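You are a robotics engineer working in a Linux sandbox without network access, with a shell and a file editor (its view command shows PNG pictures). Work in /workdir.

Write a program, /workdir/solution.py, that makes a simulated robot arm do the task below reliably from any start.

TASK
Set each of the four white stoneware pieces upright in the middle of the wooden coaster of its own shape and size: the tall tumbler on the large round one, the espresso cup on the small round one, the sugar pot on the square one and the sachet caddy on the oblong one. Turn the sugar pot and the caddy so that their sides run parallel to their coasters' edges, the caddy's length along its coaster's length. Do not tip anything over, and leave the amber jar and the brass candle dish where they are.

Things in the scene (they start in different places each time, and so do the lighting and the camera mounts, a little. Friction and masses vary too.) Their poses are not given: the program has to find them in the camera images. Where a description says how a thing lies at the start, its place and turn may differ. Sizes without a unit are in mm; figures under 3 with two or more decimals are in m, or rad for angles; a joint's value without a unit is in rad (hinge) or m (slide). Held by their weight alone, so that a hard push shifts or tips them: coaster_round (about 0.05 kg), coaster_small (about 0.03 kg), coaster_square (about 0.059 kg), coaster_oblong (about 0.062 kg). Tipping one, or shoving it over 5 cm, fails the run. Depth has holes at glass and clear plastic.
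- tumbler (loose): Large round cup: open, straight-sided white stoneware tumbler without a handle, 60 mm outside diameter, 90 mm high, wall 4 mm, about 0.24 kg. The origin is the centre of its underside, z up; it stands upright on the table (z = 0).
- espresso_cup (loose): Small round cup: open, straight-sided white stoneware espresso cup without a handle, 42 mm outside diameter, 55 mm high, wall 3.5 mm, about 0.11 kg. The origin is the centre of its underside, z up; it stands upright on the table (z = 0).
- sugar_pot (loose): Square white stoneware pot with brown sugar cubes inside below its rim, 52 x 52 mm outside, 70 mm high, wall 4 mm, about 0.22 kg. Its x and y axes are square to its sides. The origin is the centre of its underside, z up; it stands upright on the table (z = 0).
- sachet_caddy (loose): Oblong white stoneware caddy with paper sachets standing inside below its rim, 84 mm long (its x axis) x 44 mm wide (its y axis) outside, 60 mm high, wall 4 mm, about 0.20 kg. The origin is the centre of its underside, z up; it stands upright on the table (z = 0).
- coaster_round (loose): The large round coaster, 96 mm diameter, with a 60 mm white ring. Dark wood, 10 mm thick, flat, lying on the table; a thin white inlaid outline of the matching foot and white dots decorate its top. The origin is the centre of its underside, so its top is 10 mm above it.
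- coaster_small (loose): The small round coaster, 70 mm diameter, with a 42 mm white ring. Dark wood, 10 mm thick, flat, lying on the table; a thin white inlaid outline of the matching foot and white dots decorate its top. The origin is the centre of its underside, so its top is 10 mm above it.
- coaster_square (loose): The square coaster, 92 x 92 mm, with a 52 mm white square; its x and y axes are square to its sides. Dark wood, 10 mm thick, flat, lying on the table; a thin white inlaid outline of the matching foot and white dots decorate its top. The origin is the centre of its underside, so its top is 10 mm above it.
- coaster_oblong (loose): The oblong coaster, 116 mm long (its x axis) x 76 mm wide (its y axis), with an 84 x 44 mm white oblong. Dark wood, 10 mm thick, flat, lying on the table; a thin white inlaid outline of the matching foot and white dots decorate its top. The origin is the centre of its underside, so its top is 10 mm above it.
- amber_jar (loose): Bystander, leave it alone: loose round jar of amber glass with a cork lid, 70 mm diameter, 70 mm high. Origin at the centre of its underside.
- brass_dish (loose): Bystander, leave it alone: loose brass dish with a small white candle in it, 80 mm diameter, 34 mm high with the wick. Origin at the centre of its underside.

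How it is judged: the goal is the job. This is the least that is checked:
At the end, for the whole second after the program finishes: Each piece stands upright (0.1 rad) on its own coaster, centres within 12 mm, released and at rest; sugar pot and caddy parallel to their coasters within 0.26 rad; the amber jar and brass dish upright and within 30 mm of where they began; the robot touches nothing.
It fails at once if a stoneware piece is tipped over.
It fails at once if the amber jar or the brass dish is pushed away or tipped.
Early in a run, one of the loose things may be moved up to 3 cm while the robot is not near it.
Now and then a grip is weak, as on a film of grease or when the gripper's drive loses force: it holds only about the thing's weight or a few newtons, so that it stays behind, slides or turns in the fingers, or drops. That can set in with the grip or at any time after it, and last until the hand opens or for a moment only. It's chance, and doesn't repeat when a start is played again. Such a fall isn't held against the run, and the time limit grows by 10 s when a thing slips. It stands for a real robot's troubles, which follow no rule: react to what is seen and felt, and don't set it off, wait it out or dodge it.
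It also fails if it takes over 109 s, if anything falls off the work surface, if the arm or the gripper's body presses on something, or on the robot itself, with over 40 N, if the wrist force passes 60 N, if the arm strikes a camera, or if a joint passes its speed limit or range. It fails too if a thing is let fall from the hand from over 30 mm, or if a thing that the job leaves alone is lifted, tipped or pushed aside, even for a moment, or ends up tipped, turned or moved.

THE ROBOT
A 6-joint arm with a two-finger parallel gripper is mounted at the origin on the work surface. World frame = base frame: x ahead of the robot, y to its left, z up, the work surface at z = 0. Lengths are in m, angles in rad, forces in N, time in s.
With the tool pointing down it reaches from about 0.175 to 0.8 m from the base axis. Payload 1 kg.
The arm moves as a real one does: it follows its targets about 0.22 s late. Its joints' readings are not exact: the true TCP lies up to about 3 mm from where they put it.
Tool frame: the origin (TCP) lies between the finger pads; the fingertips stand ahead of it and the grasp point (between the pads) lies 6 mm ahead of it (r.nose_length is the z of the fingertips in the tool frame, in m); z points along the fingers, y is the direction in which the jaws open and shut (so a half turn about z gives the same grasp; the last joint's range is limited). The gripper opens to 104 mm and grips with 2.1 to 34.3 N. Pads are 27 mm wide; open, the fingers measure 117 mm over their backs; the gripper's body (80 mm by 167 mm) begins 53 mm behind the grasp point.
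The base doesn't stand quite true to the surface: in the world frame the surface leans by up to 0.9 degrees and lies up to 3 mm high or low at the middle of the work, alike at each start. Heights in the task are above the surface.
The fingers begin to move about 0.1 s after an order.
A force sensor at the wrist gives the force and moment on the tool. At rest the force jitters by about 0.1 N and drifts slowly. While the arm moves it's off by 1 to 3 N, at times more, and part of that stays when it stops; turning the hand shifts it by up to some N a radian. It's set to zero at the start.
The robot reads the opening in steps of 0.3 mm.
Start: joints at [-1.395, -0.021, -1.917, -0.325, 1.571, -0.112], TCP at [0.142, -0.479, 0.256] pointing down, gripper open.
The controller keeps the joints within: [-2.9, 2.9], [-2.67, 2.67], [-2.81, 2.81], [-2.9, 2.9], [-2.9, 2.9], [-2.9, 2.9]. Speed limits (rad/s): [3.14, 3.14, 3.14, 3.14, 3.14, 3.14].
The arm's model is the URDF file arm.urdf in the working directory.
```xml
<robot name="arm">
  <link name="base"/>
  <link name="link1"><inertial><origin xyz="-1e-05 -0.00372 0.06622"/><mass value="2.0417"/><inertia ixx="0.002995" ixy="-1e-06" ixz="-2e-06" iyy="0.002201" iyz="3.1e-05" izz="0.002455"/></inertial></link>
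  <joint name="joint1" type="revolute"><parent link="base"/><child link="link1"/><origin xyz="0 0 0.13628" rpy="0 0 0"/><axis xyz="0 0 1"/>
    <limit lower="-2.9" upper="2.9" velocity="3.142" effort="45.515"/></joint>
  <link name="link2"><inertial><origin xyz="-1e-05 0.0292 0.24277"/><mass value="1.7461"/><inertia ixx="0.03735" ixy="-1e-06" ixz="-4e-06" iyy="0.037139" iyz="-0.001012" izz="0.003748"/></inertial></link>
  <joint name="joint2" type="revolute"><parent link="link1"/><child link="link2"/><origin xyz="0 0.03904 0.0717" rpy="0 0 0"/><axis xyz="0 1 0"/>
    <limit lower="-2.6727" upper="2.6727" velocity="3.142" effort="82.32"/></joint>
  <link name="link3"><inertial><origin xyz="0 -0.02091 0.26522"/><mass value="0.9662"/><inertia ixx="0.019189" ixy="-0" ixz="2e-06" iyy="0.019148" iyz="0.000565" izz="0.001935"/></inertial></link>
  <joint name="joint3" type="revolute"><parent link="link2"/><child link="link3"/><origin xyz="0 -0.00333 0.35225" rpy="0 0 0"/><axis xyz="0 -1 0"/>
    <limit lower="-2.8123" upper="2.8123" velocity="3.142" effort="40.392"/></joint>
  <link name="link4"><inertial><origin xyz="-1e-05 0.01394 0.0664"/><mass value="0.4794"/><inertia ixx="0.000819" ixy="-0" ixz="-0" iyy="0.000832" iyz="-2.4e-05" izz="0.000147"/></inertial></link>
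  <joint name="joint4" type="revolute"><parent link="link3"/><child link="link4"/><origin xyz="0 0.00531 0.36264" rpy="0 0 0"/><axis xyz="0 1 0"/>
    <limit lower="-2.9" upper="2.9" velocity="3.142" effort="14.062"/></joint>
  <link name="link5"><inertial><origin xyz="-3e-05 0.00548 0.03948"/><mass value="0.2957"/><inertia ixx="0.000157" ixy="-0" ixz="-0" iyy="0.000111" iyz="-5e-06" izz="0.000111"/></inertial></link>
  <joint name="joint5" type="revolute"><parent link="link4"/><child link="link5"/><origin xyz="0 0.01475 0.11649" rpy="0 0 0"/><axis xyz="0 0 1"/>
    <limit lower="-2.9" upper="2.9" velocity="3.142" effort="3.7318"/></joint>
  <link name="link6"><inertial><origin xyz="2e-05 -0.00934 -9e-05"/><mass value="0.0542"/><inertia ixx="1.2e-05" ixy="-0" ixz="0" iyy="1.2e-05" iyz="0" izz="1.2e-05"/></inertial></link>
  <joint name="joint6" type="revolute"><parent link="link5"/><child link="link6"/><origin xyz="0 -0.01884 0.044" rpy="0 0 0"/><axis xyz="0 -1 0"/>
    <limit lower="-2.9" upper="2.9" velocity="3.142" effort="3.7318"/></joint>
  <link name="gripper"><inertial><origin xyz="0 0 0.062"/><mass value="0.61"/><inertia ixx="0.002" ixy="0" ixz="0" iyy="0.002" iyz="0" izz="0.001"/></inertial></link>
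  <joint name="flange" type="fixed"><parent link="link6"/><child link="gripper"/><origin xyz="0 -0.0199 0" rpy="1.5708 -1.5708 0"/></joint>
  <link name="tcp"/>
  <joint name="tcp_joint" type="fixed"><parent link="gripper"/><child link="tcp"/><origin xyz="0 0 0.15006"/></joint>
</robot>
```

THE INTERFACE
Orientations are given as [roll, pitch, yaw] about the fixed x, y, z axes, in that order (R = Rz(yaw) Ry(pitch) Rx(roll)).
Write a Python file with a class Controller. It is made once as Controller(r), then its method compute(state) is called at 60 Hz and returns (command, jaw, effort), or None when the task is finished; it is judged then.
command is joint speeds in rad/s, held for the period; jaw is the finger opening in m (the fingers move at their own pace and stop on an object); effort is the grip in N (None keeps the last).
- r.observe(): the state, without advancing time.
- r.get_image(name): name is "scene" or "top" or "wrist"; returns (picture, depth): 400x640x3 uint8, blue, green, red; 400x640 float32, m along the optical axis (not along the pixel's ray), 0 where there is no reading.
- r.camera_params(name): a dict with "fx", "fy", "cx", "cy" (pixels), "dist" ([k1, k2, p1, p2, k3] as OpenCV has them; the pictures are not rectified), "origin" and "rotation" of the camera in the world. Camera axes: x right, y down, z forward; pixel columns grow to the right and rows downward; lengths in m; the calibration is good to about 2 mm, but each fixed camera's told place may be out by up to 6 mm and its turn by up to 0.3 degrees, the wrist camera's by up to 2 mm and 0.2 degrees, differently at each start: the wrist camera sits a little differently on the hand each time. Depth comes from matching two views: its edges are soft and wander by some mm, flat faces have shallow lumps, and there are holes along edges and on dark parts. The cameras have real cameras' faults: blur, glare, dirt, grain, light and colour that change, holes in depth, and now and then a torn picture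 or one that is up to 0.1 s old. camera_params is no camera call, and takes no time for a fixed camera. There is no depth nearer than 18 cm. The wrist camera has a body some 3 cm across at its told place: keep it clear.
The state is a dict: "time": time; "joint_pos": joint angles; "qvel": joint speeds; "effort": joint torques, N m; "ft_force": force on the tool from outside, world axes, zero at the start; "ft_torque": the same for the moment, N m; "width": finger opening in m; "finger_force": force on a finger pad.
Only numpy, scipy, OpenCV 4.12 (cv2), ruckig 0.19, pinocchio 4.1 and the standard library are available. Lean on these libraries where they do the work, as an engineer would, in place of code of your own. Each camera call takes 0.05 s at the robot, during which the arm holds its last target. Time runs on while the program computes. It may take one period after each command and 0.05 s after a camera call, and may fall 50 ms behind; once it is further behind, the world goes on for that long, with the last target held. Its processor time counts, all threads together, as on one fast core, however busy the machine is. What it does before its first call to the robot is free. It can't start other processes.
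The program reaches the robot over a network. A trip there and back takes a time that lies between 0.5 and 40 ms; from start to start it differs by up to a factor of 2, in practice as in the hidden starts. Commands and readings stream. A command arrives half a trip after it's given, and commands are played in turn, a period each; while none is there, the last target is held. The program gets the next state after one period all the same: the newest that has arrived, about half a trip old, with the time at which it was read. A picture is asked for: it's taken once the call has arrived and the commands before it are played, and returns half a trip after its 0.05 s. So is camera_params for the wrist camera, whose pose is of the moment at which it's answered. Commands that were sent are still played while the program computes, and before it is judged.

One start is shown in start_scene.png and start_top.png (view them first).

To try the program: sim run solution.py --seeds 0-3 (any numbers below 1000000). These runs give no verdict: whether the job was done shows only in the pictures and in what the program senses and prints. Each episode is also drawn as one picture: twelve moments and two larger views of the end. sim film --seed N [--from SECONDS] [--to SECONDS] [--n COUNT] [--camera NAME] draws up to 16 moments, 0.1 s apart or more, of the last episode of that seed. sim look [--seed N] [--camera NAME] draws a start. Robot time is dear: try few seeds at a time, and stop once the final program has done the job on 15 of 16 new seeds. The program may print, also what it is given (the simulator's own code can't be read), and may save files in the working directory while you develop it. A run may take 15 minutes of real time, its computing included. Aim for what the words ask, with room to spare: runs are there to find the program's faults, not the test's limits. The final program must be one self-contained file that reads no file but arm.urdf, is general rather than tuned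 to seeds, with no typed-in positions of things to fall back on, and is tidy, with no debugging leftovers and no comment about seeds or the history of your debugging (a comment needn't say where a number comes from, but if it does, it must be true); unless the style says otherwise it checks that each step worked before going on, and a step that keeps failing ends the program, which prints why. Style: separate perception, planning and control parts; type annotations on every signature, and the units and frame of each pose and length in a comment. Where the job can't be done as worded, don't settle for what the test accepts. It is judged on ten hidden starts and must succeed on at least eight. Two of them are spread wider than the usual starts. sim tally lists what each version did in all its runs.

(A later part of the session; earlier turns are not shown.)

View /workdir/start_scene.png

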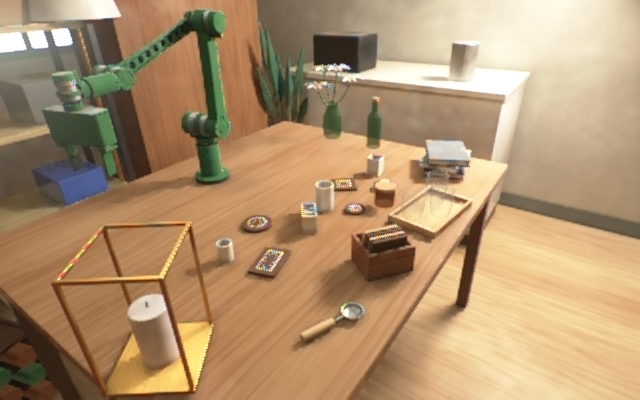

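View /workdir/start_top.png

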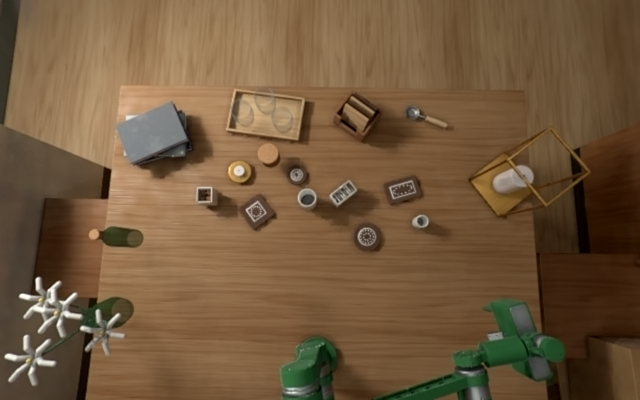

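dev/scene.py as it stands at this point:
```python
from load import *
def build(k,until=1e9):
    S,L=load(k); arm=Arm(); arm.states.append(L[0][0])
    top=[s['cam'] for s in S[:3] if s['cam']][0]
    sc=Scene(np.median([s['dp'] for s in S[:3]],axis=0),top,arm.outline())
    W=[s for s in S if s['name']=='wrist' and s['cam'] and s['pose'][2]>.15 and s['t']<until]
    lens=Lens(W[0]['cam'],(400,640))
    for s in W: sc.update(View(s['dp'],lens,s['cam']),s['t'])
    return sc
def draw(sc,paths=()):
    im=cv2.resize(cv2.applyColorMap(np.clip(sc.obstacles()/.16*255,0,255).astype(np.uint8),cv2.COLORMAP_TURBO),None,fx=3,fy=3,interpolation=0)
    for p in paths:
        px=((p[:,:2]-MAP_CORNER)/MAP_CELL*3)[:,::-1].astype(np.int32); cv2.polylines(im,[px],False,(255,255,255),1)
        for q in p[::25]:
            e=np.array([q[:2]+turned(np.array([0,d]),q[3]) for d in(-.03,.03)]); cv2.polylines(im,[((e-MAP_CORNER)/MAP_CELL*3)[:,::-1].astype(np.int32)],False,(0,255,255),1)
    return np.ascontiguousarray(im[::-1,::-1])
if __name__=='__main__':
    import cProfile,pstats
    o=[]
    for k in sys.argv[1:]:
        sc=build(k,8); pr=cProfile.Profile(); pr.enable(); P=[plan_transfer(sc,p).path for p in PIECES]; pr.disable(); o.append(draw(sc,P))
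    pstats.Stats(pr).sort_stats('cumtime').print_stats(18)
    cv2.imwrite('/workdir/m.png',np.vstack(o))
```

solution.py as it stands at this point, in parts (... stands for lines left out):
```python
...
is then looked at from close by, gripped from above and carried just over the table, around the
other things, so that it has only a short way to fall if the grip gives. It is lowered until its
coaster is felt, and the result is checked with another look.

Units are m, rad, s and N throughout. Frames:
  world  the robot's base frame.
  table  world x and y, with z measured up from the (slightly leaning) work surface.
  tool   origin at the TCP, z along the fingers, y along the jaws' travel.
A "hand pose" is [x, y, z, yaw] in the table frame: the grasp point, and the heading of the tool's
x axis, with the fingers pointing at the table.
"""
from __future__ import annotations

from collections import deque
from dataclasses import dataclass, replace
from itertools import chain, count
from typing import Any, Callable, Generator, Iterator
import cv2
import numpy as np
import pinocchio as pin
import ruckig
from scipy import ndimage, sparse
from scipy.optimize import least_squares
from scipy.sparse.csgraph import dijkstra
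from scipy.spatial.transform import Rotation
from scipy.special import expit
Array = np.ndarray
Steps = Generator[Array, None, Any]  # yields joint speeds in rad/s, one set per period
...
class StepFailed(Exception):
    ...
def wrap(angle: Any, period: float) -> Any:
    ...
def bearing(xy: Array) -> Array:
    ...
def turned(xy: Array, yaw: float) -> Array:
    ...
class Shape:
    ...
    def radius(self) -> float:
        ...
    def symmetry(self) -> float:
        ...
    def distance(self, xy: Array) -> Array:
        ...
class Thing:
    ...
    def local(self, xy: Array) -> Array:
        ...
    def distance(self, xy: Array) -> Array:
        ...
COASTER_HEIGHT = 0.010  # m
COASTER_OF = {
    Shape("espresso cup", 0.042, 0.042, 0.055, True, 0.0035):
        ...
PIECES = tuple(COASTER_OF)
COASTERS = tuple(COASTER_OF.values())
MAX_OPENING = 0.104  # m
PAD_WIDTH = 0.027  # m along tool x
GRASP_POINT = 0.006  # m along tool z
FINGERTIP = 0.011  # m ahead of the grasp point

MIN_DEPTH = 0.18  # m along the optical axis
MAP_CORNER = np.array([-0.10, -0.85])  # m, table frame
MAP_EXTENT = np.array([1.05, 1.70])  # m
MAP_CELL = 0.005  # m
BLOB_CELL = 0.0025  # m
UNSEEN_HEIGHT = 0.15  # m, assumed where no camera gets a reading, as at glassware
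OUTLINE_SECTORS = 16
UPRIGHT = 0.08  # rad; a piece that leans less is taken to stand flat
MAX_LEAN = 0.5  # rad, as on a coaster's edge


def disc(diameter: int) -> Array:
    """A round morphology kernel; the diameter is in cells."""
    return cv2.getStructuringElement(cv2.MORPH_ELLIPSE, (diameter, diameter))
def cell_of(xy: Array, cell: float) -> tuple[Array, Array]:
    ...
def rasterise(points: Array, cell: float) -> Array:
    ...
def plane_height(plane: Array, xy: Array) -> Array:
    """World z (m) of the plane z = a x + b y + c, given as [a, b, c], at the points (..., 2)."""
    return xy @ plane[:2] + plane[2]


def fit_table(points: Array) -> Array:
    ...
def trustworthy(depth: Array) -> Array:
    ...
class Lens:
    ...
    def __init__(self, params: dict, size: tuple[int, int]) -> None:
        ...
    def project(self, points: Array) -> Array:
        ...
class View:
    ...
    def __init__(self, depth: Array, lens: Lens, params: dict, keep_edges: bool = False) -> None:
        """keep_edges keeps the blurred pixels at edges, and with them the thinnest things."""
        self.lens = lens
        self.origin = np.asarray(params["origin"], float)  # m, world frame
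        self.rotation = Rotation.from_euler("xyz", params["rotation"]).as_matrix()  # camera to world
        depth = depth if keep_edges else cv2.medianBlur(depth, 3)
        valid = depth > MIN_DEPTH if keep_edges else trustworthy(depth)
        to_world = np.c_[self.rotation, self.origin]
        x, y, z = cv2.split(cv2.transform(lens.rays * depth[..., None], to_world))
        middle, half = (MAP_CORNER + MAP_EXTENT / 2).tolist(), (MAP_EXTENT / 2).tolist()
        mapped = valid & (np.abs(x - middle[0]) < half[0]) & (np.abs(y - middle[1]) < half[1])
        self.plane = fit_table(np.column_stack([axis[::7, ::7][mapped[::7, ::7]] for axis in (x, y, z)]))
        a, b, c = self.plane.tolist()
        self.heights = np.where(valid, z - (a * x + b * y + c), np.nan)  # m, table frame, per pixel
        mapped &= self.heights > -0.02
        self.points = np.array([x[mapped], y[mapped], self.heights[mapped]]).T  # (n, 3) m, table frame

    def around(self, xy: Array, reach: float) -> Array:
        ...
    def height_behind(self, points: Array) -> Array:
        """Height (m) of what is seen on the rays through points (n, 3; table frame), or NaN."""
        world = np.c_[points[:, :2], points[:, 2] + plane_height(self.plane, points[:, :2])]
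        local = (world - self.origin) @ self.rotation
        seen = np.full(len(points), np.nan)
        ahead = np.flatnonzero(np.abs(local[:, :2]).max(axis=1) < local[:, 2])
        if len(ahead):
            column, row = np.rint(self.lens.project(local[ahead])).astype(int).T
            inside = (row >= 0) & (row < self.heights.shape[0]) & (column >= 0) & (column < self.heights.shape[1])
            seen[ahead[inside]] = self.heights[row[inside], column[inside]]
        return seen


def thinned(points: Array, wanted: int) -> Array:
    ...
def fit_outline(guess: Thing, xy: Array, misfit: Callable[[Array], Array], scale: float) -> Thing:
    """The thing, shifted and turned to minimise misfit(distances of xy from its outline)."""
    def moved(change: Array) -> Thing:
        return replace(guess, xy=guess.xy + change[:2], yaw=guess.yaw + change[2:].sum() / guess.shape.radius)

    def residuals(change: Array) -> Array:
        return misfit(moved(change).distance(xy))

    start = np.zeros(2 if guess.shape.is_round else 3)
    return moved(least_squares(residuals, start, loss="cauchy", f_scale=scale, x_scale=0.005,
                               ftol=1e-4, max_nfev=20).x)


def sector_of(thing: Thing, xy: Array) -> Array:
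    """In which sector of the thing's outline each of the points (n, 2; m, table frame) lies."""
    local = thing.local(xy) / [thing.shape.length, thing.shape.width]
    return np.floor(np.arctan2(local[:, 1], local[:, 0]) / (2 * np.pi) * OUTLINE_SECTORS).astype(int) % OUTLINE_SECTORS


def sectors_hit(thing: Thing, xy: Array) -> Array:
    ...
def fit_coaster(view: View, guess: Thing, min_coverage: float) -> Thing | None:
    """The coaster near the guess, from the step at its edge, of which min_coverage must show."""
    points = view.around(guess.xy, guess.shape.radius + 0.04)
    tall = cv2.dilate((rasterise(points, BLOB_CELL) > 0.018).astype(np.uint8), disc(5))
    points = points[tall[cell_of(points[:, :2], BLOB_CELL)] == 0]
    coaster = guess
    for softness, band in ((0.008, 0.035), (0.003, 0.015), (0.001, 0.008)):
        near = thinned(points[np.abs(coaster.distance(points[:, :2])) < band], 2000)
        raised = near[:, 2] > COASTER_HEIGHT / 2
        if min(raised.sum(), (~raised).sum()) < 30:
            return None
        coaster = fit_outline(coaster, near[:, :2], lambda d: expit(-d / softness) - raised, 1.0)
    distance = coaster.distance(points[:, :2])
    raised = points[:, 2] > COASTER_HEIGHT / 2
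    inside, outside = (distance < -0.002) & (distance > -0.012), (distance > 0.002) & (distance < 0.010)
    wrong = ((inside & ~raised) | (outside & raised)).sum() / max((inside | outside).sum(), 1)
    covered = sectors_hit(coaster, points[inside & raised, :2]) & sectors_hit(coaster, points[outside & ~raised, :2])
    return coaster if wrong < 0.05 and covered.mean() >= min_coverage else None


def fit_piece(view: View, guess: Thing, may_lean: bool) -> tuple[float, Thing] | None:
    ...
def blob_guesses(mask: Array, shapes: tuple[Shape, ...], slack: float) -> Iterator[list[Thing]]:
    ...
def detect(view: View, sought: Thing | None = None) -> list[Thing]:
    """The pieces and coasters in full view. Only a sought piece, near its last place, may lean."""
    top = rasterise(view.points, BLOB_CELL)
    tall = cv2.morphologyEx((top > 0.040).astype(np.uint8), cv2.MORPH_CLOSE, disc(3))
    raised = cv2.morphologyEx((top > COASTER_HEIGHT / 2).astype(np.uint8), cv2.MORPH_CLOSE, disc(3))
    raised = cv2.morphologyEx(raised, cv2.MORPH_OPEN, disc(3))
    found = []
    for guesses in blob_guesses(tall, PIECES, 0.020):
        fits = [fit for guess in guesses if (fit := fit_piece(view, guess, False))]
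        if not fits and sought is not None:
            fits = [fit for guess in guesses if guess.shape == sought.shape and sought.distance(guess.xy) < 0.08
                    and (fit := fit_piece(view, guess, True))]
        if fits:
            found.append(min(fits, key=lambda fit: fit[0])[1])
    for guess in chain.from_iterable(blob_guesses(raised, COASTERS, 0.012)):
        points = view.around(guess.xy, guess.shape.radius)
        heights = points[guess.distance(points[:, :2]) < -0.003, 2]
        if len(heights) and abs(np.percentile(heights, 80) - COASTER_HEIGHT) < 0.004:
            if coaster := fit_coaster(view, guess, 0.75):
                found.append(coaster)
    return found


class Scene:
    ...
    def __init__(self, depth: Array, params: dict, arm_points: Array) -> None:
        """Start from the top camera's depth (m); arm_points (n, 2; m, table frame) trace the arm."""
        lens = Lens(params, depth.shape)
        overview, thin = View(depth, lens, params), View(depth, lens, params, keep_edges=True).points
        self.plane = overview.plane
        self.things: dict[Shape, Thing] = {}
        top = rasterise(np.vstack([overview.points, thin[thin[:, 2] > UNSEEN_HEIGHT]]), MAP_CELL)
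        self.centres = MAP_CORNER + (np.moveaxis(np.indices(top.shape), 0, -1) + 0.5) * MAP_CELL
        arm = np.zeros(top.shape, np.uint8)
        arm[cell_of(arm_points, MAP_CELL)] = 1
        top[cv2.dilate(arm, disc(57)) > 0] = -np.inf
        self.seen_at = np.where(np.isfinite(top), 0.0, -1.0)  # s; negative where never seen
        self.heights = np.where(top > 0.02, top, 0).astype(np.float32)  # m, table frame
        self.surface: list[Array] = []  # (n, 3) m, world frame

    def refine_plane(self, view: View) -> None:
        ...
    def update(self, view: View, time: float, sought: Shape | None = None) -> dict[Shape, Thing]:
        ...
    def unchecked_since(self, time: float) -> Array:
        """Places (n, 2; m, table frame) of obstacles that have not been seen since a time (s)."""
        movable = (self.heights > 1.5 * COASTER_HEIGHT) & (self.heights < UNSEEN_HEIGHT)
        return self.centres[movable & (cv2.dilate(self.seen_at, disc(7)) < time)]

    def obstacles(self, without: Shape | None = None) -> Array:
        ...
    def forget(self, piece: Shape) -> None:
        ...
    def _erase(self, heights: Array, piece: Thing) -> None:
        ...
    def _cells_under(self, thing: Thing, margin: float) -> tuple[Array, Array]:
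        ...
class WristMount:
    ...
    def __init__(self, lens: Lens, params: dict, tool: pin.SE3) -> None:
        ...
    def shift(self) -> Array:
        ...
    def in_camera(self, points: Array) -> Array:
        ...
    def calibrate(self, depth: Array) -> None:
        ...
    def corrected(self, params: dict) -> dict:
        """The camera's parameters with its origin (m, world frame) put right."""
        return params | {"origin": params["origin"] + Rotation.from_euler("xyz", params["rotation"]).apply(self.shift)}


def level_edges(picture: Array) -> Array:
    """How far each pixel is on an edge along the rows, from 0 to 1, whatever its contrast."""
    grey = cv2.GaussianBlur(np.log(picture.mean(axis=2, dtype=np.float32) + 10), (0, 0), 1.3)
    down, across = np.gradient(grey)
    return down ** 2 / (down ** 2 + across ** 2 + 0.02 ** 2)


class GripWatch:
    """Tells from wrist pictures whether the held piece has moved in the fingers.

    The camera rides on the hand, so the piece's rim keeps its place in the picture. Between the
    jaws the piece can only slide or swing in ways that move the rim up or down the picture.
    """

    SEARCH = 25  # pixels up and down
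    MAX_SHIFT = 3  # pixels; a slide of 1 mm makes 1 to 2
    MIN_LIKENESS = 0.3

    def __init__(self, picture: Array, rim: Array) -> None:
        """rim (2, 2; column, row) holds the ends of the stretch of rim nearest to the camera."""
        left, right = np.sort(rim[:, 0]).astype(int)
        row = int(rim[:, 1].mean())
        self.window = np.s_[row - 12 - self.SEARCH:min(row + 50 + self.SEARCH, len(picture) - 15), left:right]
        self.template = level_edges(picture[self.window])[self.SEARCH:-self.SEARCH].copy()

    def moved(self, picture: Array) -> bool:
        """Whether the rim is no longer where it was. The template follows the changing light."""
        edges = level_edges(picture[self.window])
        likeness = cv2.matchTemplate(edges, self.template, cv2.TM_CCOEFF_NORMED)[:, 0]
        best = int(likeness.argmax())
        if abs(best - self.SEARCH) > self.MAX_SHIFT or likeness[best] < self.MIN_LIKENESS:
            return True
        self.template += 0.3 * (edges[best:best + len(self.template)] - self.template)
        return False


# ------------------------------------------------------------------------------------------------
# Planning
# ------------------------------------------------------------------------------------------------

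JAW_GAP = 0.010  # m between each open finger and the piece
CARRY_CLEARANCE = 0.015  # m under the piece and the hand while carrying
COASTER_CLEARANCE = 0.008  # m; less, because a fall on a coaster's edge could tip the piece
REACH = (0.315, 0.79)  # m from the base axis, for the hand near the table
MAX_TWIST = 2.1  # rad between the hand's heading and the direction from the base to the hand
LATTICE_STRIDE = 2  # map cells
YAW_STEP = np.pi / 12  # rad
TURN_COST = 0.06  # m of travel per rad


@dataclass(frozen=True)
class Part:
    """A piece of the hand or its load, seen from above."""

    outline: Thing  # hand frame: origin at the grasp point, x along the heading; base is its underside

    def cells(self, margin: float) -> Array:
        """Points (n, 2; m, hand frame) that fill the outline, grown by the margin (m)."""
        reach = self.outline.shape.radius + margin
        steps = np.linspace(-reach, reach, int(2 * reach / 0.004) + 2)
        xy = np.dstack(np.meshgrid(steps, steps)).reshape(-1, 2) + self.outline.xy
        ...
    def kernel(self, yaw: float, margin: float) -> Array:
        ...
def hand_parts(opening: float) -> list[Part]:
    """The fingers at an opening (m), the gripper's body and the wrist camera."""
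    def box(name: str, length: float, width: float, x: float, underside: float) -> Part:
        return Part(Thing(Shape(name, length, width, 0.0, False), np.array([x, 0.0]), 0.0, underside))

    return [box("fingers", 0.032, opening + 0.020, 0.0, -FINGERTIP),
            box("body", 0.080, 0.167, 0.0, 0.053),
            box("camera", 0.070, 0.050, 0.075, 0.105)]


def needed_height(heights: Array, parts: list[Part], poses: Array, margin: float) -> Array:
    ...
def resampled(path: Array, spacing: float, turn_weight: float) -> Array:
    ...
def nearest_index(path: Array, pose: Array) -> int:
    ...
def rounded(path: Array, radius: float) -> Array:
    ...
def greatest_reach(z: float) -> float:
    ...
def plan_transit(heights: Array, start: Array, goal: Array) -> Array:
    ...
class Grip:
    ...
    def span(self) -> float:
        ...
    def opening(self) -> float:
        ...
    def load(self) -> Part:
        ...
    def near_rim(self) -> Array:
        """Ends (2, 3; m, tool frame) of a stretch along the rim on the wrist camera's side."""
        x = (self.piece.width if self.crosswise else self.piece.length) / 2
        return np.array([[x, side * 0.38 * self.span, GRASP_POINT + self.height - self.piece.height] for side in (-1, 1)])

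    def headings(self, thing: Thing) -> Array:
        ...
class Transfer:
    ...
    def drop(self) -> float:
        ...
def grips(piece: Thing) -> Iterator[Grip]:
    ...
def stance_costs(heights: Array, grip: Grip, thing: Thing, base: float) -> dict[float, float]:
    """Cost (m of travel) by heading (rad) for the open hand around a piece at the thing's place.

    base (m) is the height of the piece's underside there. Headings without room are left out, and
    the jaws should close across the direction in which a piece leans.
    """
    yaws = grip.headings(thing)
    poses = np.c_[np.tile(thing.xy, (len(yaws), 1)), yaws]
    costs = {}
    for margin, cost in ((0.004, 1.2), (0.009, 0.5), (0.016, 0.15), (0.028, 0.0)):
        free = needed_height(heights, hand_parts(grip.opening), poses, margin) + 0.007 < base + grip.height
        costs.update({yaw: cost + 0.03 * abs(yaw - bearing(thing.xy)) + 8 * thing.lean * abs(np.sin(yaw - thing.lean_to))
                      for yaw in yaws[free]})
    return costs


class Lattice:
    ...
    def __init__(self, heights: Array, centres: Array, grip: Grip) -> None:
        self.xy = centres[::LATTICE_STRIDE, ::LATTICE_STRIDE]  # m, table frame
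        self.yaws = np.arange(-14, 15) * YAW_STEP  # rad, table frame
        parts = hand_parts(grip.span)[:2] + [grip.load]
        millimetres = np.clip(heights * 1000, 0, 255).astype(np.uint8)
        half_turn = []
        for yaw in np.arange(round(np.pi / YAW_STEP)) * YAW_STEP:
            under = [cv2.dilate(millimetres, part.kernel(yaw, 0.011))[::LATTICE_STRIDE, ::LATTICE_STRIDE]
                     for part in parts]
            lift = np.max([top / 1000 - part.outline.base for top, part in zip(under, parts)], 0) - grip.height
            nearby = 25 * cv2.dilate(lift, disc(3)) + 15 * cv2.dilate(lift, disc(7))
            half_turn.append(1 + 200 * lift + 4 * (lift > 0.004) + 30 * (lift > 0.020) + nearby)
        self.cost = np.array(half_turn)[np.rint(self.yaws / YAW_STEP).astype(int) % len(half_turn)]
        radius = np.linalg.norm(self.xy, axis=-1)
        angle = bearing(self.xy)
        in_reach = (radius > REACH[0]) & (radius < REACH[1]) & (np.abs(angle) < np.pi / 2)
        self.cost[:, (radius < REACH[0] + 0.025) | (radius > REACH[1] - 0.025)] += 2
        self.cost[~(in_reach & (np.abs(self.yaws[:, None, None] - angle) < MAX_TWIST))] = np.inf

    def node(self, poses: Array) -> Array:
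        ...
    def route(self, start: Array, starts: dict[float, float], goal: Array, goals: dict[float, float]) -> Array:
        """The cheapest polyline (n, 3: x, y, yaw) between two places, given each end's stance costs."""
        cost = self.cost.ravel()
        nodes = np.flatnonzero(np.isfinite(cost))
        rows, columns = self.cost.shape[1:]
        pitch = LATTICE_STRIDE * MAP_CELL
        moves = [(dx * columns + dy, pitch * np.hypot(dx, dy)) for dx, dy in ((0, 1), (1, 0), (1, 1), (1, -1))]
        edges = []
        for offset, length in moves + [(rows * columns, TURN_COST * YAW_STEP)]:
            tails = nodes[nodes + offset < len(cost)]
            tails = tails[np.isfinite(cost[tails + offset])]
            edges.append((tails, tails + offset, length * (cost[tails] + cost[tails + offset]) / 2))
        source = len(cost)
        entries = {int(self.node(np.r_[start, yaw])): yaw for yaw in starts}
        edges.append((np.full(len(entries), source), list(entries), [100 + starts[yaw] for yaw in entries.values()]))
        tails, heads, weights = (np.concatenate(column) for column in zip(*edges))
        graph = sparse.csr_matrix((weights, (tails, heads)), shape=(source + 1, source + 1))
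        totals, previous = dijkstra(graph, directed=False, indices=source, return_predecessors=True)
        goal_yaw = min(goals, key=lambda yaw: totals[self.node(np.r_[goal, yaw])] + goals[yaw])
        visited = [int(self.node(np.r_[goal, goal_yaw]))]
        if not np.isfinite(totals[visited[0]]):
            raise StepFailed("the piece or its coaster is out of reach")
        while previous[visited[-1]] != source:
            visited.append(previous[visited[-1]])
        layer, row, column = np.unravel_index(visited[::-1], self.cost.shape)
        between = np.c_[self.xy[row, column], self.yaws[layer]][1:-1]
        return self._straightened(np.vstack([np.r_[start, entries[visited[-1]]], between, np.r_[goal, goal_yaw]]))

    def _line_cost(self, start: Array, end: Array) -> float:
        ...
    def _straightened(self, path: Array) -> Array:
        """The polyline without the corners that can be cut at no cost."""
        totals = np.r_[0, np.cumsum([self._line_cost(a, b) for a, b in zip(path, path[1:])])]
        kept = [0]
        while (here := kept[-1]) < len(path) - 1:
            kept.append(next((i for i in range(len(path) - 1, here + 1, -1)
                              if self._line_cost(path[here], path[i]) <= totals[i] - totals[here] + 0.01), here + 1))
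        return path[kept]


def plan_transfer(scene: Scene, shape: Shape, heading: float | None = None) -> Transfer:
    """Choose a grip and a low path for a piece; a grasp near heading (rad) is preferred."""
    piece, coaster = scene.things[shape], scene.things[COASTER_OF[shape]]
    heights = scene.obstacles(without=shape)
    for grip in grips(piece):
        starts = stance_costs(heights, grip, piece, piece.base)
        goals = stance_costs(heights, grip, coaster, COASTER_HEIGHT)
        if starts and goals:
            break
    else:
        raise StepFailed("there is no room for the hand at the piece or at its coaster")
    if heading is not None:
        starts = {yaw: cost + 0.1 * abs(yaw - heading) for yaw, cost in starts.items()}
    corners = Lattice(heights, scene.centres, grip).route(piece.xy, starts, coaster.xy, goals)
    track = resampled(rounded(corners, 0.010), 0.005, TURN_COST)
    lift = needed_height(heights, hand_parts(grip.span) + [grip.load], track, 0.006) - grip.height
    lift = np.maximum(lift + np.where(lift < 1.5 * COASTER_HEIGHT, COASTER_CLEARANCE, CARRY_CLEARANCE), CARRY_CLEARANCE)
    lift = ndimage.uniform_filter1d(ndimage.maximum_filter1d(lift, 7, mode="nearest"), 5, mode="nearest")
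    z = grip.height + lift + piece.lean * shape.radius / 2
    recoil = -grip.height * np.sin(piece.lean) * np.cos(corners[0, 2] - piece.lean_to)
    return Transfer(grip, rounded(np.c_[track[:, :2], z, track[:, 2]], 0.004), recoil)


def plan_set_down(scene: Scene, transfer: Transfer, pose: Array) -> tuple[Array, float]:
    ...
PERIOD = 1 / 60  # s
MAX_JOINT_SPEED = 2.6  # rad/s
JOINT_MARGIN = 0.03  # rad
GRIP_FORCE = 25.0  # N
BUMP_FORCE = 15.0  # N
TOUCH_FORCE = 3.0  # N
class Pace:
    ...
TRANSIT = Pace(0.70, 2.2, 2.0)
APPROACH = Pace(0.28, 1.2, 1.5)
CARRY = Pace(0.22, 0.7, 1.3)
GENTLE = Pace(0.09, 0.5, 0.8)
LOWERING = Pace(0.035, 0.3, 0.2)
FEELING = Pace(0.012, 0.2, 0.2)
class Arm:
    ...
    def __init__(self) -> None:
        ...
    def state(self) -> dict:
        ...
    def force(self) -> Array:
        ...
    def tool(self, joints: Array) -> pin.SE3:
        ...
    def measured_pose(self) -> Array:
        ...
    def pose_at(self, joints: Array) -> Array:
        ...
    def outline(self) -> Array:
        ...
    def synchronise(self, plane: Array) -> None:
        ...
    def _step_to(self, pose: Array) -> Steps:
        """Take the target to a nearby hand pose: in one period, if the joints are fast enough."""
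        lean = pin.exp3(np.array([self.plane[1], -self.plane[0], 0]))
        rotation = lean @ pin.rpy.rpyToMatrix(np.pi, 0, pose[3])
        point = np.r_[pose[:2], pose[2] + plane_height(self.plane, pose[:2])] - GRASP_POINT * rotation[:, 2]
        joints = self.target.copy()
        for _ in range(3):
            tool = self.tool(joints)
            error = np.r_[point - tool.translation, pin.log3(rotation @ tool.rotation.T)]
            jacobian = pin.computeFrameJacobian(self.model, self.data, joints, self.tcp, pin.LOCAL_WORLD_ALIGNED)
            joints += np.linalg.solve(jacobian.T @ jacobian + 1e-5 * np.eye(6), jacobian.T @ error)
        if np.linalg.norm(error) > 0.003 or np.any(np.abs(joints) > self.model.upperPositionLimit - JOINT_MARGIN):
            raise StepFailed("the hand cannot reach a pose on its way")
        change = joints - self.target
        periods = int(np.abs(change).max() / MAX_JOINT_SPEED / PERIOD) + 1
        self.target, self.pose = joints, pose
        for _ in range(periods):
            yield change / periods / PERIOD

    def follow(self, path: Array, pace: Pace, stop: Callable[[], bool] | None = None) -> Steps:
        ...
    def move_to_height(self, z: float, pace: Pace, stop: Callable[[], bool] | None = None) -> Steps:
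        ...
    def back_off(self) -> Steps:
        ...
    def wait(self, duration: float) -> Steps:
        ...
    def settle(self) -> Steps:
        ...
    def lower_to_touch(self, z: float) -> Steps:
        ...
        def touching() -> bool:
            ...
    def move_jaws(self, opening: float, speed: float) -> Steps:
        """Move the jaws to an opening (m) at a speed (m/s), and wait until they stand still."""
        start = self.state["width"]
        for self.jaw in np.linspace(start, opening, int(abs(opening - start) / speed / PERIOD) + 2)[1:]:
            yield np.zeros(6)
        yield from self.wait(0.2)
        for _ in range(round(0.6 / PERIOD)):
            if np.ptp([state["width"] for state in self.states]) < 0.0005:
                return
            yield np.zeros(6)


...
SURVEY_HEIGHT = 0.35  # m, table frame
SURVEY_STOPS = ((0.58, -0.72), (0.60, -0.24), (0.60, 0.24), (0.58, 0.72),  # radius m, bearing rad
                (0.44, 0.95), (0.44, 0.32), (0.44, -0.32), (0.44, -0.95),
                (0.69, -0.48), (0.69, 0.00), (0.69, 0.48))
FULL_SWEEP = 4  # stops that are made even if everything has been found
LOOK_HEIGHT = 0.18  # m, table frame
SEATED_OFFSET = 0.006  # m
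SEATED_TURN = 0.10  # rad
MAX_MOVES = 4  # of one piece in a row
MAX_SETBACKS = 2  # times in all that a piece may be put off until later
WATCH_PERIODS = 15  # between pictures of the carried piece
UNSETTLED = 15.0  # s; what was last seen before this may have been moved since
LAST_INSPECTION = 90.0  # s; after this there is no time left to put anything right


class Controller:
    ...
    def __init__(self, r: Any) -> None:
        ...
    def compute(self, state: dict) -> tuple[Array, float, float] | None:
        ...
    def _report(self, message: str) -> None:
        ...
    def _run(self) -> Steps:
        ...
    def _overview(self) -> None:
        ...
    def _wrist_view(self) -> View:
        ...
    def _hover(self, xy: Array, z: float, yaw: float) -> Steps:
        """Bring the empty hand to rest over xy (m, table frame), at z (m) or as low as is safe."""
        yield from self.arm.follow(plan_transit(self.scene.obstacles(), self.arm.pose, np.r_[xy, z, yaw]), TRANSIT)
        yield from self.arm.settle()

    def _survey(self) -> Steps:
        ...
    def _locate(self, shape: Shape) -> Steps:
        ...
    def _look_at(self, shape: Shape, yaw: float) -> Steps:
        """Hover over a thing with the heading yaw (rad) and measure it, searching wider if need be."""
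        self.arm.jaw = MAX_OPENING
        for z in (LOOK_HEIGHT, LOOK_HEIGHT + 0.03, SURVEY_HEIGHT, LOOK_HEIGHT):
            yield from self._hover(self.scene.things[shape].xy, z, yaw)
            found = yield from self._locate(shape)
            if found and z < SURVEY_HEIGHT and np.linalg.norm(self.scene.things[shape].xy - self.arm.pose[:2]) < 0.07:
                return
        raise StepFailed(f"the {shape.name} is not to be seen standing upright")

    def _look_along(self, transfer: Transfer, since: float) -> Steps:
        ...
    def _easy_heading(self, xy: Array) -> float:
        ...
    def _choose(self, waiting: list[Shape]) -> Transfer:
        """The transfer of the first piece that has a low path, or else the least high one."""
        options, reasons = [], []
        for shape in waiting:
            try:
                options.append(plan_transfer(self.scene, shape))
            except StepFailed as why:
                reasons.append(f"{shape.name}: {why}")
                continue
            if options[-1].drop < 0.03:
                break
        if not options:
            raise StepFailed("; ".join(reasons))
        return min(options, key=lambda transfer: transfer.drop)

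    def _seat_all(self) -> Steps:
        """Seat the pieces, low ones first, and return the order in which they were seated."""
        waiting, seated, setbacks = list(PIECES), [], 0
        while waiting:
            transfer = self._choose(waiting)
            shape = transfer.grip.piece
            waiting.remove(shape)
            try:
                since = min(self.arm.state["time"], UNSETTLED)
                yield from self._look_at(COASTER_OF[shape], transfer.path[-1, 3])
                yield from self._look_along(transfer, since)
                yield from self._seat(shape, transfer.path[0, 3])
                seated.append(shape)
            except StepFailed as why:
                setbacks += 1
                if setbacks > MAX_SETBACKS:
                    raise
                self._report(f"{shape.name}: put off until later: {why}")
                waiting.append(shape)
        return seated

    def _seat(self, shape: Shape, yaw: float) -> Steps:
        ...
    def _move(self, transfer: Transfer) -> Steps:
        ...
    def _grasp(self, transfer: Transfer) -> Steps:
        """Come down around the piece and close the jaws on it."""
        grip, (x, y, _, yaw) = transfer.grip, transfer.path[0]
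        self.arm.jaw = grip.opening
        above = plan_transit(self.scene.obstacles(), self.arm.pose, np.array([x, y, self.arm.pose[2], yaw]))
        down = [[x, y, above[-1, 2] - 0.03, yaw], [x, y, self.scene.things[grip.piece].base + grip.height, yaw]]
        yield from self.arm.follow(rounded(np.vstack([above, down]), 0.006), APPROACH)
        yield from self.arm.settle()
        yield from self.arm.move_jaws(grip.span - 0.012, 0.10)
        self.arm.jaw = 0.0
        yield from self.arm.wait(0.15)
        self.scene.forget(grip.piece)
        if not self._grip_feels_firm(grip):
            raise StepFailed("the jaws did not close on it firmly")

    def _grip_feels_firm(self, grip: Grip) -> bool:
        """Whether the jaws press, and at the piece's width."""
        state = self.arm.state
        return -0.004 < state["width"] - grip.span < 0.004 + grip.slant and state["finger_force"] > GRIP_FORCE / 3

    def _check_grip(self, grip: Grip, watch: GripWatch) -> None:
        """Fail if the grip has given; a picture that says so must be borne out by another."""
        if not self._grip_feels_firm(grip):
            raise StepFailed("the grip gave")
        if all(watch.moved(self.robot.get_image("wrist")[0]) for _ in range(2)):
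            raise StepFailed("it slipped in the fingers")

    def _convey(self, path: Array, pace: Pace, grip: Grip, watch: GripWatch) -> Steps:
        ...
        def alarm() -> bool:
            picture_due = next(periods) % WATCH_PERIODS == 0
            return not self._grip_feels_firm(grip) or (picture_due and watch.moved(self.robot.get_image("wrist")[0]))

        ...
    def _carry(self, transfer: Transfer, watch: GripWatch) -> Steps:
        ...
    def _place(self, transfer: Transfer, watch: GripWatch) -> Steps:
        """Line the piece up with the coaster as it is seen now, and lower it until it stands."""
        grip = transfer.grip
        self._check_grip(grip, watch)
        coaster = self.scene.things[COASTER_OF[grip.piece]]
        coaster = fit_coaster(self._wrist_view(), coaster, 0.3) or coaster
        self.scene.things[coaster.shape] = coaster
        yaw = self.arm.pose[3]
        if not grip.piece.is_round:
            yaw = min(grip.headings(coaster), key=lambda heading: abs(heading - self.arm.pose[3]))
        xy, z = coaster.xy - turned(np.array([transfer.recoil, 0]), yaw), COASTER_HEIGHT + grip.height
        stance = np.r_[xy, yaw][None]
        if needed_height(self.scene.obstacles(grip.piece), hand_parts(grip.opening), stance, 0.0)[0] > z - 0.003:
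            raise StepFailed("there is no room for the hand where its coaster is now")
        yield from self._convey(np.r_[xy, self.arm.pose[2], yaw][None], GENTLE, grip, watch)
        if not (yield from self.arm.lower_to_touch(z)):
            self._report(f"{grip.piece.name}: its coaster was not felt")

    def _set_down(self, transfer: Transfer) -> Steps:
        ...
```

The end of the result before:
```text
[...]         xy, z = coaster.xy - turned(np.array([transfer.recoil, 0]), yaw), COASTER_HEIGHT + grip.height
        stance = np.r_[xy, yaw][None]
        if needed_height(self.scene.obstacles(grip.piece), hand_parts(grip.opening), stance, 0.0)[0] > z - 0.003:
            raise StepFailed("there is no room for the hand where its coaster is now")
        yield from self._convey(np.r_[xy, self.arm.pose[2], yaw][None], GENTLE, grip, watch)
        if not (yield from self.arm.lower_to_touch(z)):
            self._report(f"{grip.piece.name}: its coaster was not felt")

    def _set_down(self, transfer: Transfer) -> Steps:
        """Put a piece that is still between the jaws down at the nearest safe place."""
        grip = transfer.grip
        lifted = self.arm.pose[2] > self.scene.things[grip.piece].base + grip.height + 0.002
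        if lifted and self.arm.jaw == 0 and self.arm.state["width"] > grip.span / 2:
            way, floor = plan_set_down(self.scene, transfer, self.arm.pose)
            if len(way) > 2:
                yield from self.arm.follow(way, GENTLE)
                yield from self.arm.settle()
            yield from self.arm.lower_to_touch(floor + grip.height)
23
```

```bash
cd /workdir; export OMP_NUM_THREADS=1; python3 - <<'EOF'
s=open('solution.py').read()
def rep(a,b):
    global s
    assert s.count(a)==1,(s.count(a),a)
    s=s.replace(a,b)
rep('''            yaw = min(grip.headings(coaster), key=lambda heading: abs(heading - self.arm.pose[3]))
''','''            yaw += wrap(coaster.yaw + grip.load.outline.yaw - yaw, grip.piece.symmetry)
''')
rep('''            transfer = self._choose(waiting)
            shape = transfer.grip.piece
''','''            try:
                transfer = self._choose(waiting)
            except StepFailed as why:
                self._report(f"looking closer, since {why}")
                for shape in waiting + [COASTER_OF[piece] for piece in waiting]:
                    yield from self._look_at(shape, self._easy_heading(self.scene.things[shape].xy))
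                transfer = self._choose(waiting)
            shape = transfer.grip.piece
''')
rep('''        for self.jaw in np.linspace(start, opening, int(abs(opening - start) / speed / PERIOD) + 2)[1:]:
''','''        for jaw in np.linspace(start, opening, int(abs(opening - start) / speed / PERIOD) + 2)[1:]:
            self.jaw = jaw
''')
rep('''            nearby = 25 * cv2.dilate(lift, disc(3)) + 15 * cv2.dilate(lift, disc(7))
            half_turn.append(1 + 200 * lift + 4 * (lift > 0.004) + 30 * (lift > 0.020) + nearby)
''','''            over_things = 200 * lift + 4 * (lift > 0.004) + 30 * (lift > ABOVE_COASTERS)
            near_things = 25 * cv2.dilate(lift, disc(3)) + 15 * cv2.dilate(lift, disc(7))
            half_turn.append(1 + over_things + near_things)  # relative to travel over the open table
''')
rep("OUTLINE_SECTORS = 16\n","ABOVE_COASTERS = 0.014  # m; what is higher on the map is not a coaster\nOUTLINE_SECTORS = 16\n")
rep("(self.heights > 1.5 * COASTER_HEIGHT)","(self.heights > ABOVE_COASTERS)")
rep('''    lift = np.maximum(lift + np.where(lift < 1.5 * COASTER_HEIGHT, COASTER_CLEARANCE, CARRY_CLEARANCE), CARRY_CLEARANCE)
''','''    lift += np.where(lift < ABOVE_COASTERS, COASTER_CLEARANCE, CARRY_CLEARANCE)
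    lift = np.maximum(lift, CARRY_CLEARANCE)
''')
rep("if options[-1].drop < 0.03:","if options[-1].drop < LOW_PATH:")
rep("MAX_MOVES = 4","LOW_PATH = 0.032  # m, greatest height of a piece that is carried over nothing but coasters\nMAX_MOVES = 4")
rep('''            inside = (row >= 0) & (row < self.heights.shape[0]) & (column >= 0) & (column < self.heights.shape[1])
''','''            rows, columns = self.heights.shape
            inside = (row >= 0) & (row < rows) & (column >= 0) & (column < columns)
''')
rep('''    return np.floor(np.arctan2(local[:, 1], local[:, 0]) / (2 * np.pi) * OUTLINE_SECTORS).astype(int) % OUTLINE_SECTORS
''','''    return np.floor(bearing(local) / (2 * np.pi) * OUTLINE_SECTORS).astype(int) % OUTLINE_SECTORS
''')
rep('''    covered = sectors_hit(coaster, points[inside & raised, :2]) & sectors_hit(coaster, points[outside & ~raised, :2])
''','''    covered = (sectors_hit(coaster, points[inside & raised, :2])
               & sectors_hit(coaster, points[outside & ~raised, :2]))
''')
rep('''            fits = [fit for guess in guesses if guess.shape == sought.shape and sought.distance(guess.xy) < 0.08
                    and (fit := fit_piece(view, guess, True))]
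''','''            likely = [g for g in guesses if g.shape == sought.shape and sought.distance(g.xy) < 0.08]
            fits = [fit for guess in likely if (fit := fit_piece(view, guess, may_lean=True))]
''')
rep("fit_piece(view, guess, False)","fit_piece(view, guess, may_lean=False)")
rep('''        return params | {"origin": params["origin"] + Rotation.from_euler("xyz", params["rotation"]).apply(self.shift)}
''','''        shift = Rotation.from_euler("xyz", params["rotation"]).apply(self.shift)
        return params | {"origin": params["origin"] + shift}
''')
rep('''        return np.array([[x, side * 0.38 * self.span, GRASP_POINT + self.height - self.piece.height] for side in (-1, 1)])
''','''        y, z = 0.38 * self.span, GRASP_POINT + self.height - self.piece.height
        return np.array([[x, -y, z], [x, y, z]])
''')
rep('''    costs = {}
    for margin''','''    awkwardness = 0.03 * np.abs(yaws - bearing(thing.xy)) + 8 * thing.lean * np.abs(np.sin(yaws - thing.lean_to))
    costs: dict[float, float] = {}
    for margin''')
rep('''        costs.update({yaw: cost + 0.03 * abs(yaw - bearing(thing.xy)) + 8 * thing.lean * abs(np.sin(yaw - thing.lean_to))
                      for yaw in yaws[free]})
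''','''        costs.update(zip(yaws[free], cost + awkwardness[free]))
''')
rep('''    awkwardness = 0.03 * np.abs(yaws - bearing(thing.xy)) + 8 * thing.lean * np.abs(np.sin(yaws - thing.lean_to))
''','''    awkwardness = 0.03 * np.abs(yaws - bearing(thing.xy))
    awkwardness += 8 * thing.lean * np.abs(np.sin(yaws - thing.lean_to))
''')
rep('''        moves = [(dx * columns + dy, pitch * np.hypot(dx, dy)) for dx, dy in ((0, 1), (1, 0), (1, 1), (1, -1))]
''','''        moves = [(dx * columns + dy, pitch * np.hypot(dx, dy))
                 for dx, dy in ((0, 1), (1, 0), (1, 1), (1, -1))]
''')
rep('''        edges.append((np.full(len(entries), source), list(entries), [100 + starts[yaw] for yaw in entries.values()]))
''','''        tolls = [100 + starts[yaw] for yaw in entries.values()]  # high, so that no route passes the source
        edges.append((np.full(len(entries), source), list(entries), tolls))
''')
rep('''        return self._straightened(np.vstack([np.r_[start, entries[visited[-1]]], between, np.r_[goal, goal_yaw]]))
''','''        start_yaw = entries[visited[-1]]
        return self._straightened(np.vstack([np.r_[start, start_yaw], between, np.r_[goal, goal_yaw]]))
''')
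rep('''            kept.append(next((i for i in range(len(path) - 1, here + 1, -1)
                              if self._line_cost(path[here], path[i]) <= totals[i] - totals[here] + 0.01), here + 1))
''','''            shortcuts = (i for i in range(len(path) - 1, here + 1, -1)
                         if self._line_cost(path[here], path[i]) <= totals[i] - totals[here] + 0.01)
            kept.append(next(shortcuts, here + 1))
''')
rep('''            jacobian = pin.computeFrameJacobian(self.model, self.data, joints, self.tcp, pin.LOCAL_WORLD_ALIGNED)
''','''            jacobian = pin.computeFrameJacobian(self.model, self.data, joints, self.tcp,
                                                pin.LOCAL_WORLD_ALIGNED)
''')
rep('''        if np.linalg.norm(error) > 0.003 or np.any(np.abs(joints) > self.model.upperPositionLimit - JOINT_MARGIN):
''','''        in_range = np.all(np.abs(joints) < self.model.upperPositionLimit - JOINT_MARGIN)
        if np.linalg.norm(error) > 0.003 or not in_range:
''')
rep('''        yield from self.arm.follow(plan_transit(self.scene.obstacles(), self.arm.pose, np.r_[xy, z, yaw]), TRANSIT)
''','''        path = plan_transit(self.scene.obstacles(), self.arm.pose, np.r_[xy, z, yaw])
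        yield from self.arm.follow(path, TRANSIT)
''')
rep('''            if found and z < SURVEY_HEIGHT and np.linalg.norm(self.scene.things[shape].xy - self.arm.pose[:2]) < 0.07:
''','''            underneath = np.linalg.norm(self.scene.things[shape].xy - self.arm.pose[:2]) < 0.07
            if found and underneath and z < SURVEY_HEIGHT:
''')
rep('''        down = [[x, y, above[-1, 2] - 0.03, yaw], [x, y, self.scene.things[grip.piece].base + grip.height, yaw]]
''','''        z = self.scene.things[grip.piece].base + grip.height
        down = [[x, y, above[-1, 2] - 0.03, yaw], [x, y, z, yaw]]
''')
rep('''        state = self.arm.state
        return -0.004 < state["width"] - grip.span < 0.004 + grip.slant and state["finger_force"] > GRIP_FORCE / 3
''','''        excess = self.arm.state["width"] - grip.span
        return -0.004 < excess < 0.004 + grip.slant and self.arm.state["finger_force"] > GRIP_FORCE / 3
''')
rep('''            picture_due = next(periods) % WATCH_PERIODS == 0
            return not self._grip_feels_firm(grip) or (picture_due and watch.moved(self.robot.get_image("wrist")[0]))
''','''            if not self._grip_feels_firm(grip):
                return True
            return next(periods) % WATCH_PERIODS == 0 and watch.moved(self.robot.get_image("wrist")[0])
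''')
rep('''        stance = np.r_[xy, yaw][None]
        if needed_height(self.scene.obstacles(grip.piece), hand_parts(grip.opening), stance, 0.0)[0] > z - 0.003:
''','''        heights = self.scene.obstacles(without=grip.piece)
        if needed_height(heights, hand_parts(grip.opening), np.r_[xy, yaw][None], 0.0)[0] > z - 0.003:
''')
rep('''    """The fingers at an opening (m), the gripper's body and the wrist camera."""
''','''    """The fingers at an opening (m), the gripper's body and the wrist camera; m, hand frame."""
''')
rep('''    """A piece of the hand or its load, seen from above."""

    outline: Thing  # hand frame: origin at the grasp point, x along the heading; base is its underside
''','''    """A part of the hand, or its load, seen from above."""

    outline: Thing  # hand frame
''')
rep("  tool   origin at the TCP, z along the fingers, y along the jaws' travel.\n","  tool   origin at the TCP, z along the fingers, y along the jaws' travel.\n  hand   origin at the grasp point, x along the tool's x axis, z up.\n  camera x right, y down, z forward.\n")
rep('''        self.xy = centres[::LATTICE_STRIDE''','''        """heights (m) is a map whose cells lie at centres (m); both in the table frame."""
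        self.xy = centres[::LATTICE_STRIDE''')
rep('''        """The cheapest polyline (n, 3: x, y, yaw) between two places, given each end's stance costs."""''','''        """The cheapest polyline (n, 3: x, y, yaw) between two places (m, table frame).

        starts and goals are the stance costs at its two ends.
        """''')
rep('''    """The thing, shifted and turned to minimise misfit(distances of xy from its outline)."""''','''    """The thing, moved to minimise misfit(distances in m of the points xy from its outline).

    xy is (n, 2) in the table frame; misfits beyond scale count less.
    """''')
rep('''    """World z (m) of the plane z = a x + b y + c, given as [a, b, c], at the points (..., 2)."""''','''    """z (m) of the plane z = a x + b y + c, given as [a, b, c], at points (..., 2; m) in its frame."""''')
rep("self.plane = fit_table(np.column_stack([axis[::7, ::7][mapped[::7, ::7]] for axis in (x, y, z)]))","sample = np.column_stack([axis[::7, ::7][mapped[::7, ::7]] for axis in (x, y, z)])\n        self.plane = fit_table(sample)  # world frame")
rep("        self.plane = overview.plane\n","        self.plane = overview.plane  # the table's, world frame\n")
rep("        self.centres = MAP_CORNER + (np.moveaxis(np.indices(top.shape), 0, -1) + 0.5) * MAP_CELL\n","        cells = np.moveaxis(np.indices(top.shape), 0, -1)\n        self.centres = MAP_CORNER + (cells + 0.5) * MAP_CELL  # m, table frame\n")
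open('solution.py','w').write(s)
EOF
awk 'length>110{print FILENAME": "FNR": "$0}' solution.py
python3 - <<'EOF'
import ast,sys
t=ast.parse(open('/workdir/solution.py').read())
for n in ast.walk(t):
    if isinstance(n,ast.FunctionDef) and (n.returns is None or any(a.annotation is None and a.arg!='self' for a in n.args.args)): print('unannotated',n.name)
sys.path.insert(0,'/workdir/dev')
from scene import *
for k in ['7690_3529','7688_6260']:
    sc=build(k,8); print([(sh.name,np.percentile(sc.heights[sc._cells_under(sc.things[sh],0)],[50,100]).round(4)) for sh in COASTERS])
    H=sc.heights.copy(); m=(H>.022)&(H<.036)&(abs(sc.centres[...,1])<.3)&(sc.centres[...,0]<.7); lab,n=ndimage.label(m); i=np.bincount(lab.ravel())[1:].argmax()+1; c=sc.centres[lab==i].mean(0); d=np.linalg.norm(sc.centres-c,axis=-1)
    print('dish',[H[(d>r)&(d<r+.005)].max().round(4) for r in np.arange(0,.05,.005)])
EOF
python3 dev/stress.py 1 0.012 0.42 0.72 0.8 15
```

```text
solution.py: 675:                 yield Grip(shape, shape.height - depth + FINGERTIP, crosswise, gap, depth * np.sin(piece.lean))
solution.py: 708:             lift = np.max([top / 1000 - part.outline.base for top, part in zip(under, parts)], 0) - grip.height
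solution.py: 725:     def route(self, start: Array, starts: dict[float, float], goal: Array, goals: dict[float, float]) -> Array:
[('small round coaster', array([0.0108, 0.0117])), ('oblong coaster', array([0.0108, 0.0121])), ('square coaster', array([0.0109, 0.0122])), ('large round coaster', array([0.0108, 0.012 ]))]
dish [np.float32(0.0308), np.float32(0.0312), np.float32(0.0312), np.float32(0.0298), np.float32(0.028), np.float32(0.0201), np.float32(0.0174), np.float32(0.0176), np.float32(0.0166), np.float32(0.0074)]
[('small round coaster', array([0.0109, 0.0119])), ('oblong coaster', array([0.0109, 0.0121])), ('square coaster', array([0.0109, 0.012 ])), ('large round coaster', array([0.0108, 0.0122]))]
dish [np.float32(0.0297), np.float32(0.0305), np.float32(0.0305), np.float32(0.0292), np.float32(0.0273), np.float32(0.0195), np.float32(0.0202), np.float32(0.0175), np.float32(0.017), np.float32(0.0091)]
['0.012', '0.42', '0.72', '0.8'] {'low': 60, 'shallow': 1, 'cross': 2, 'narrow': 0, 'overcoaster': 1, 'ok': 15} travel time [19.5 23.6] min clearance 0.0079
```

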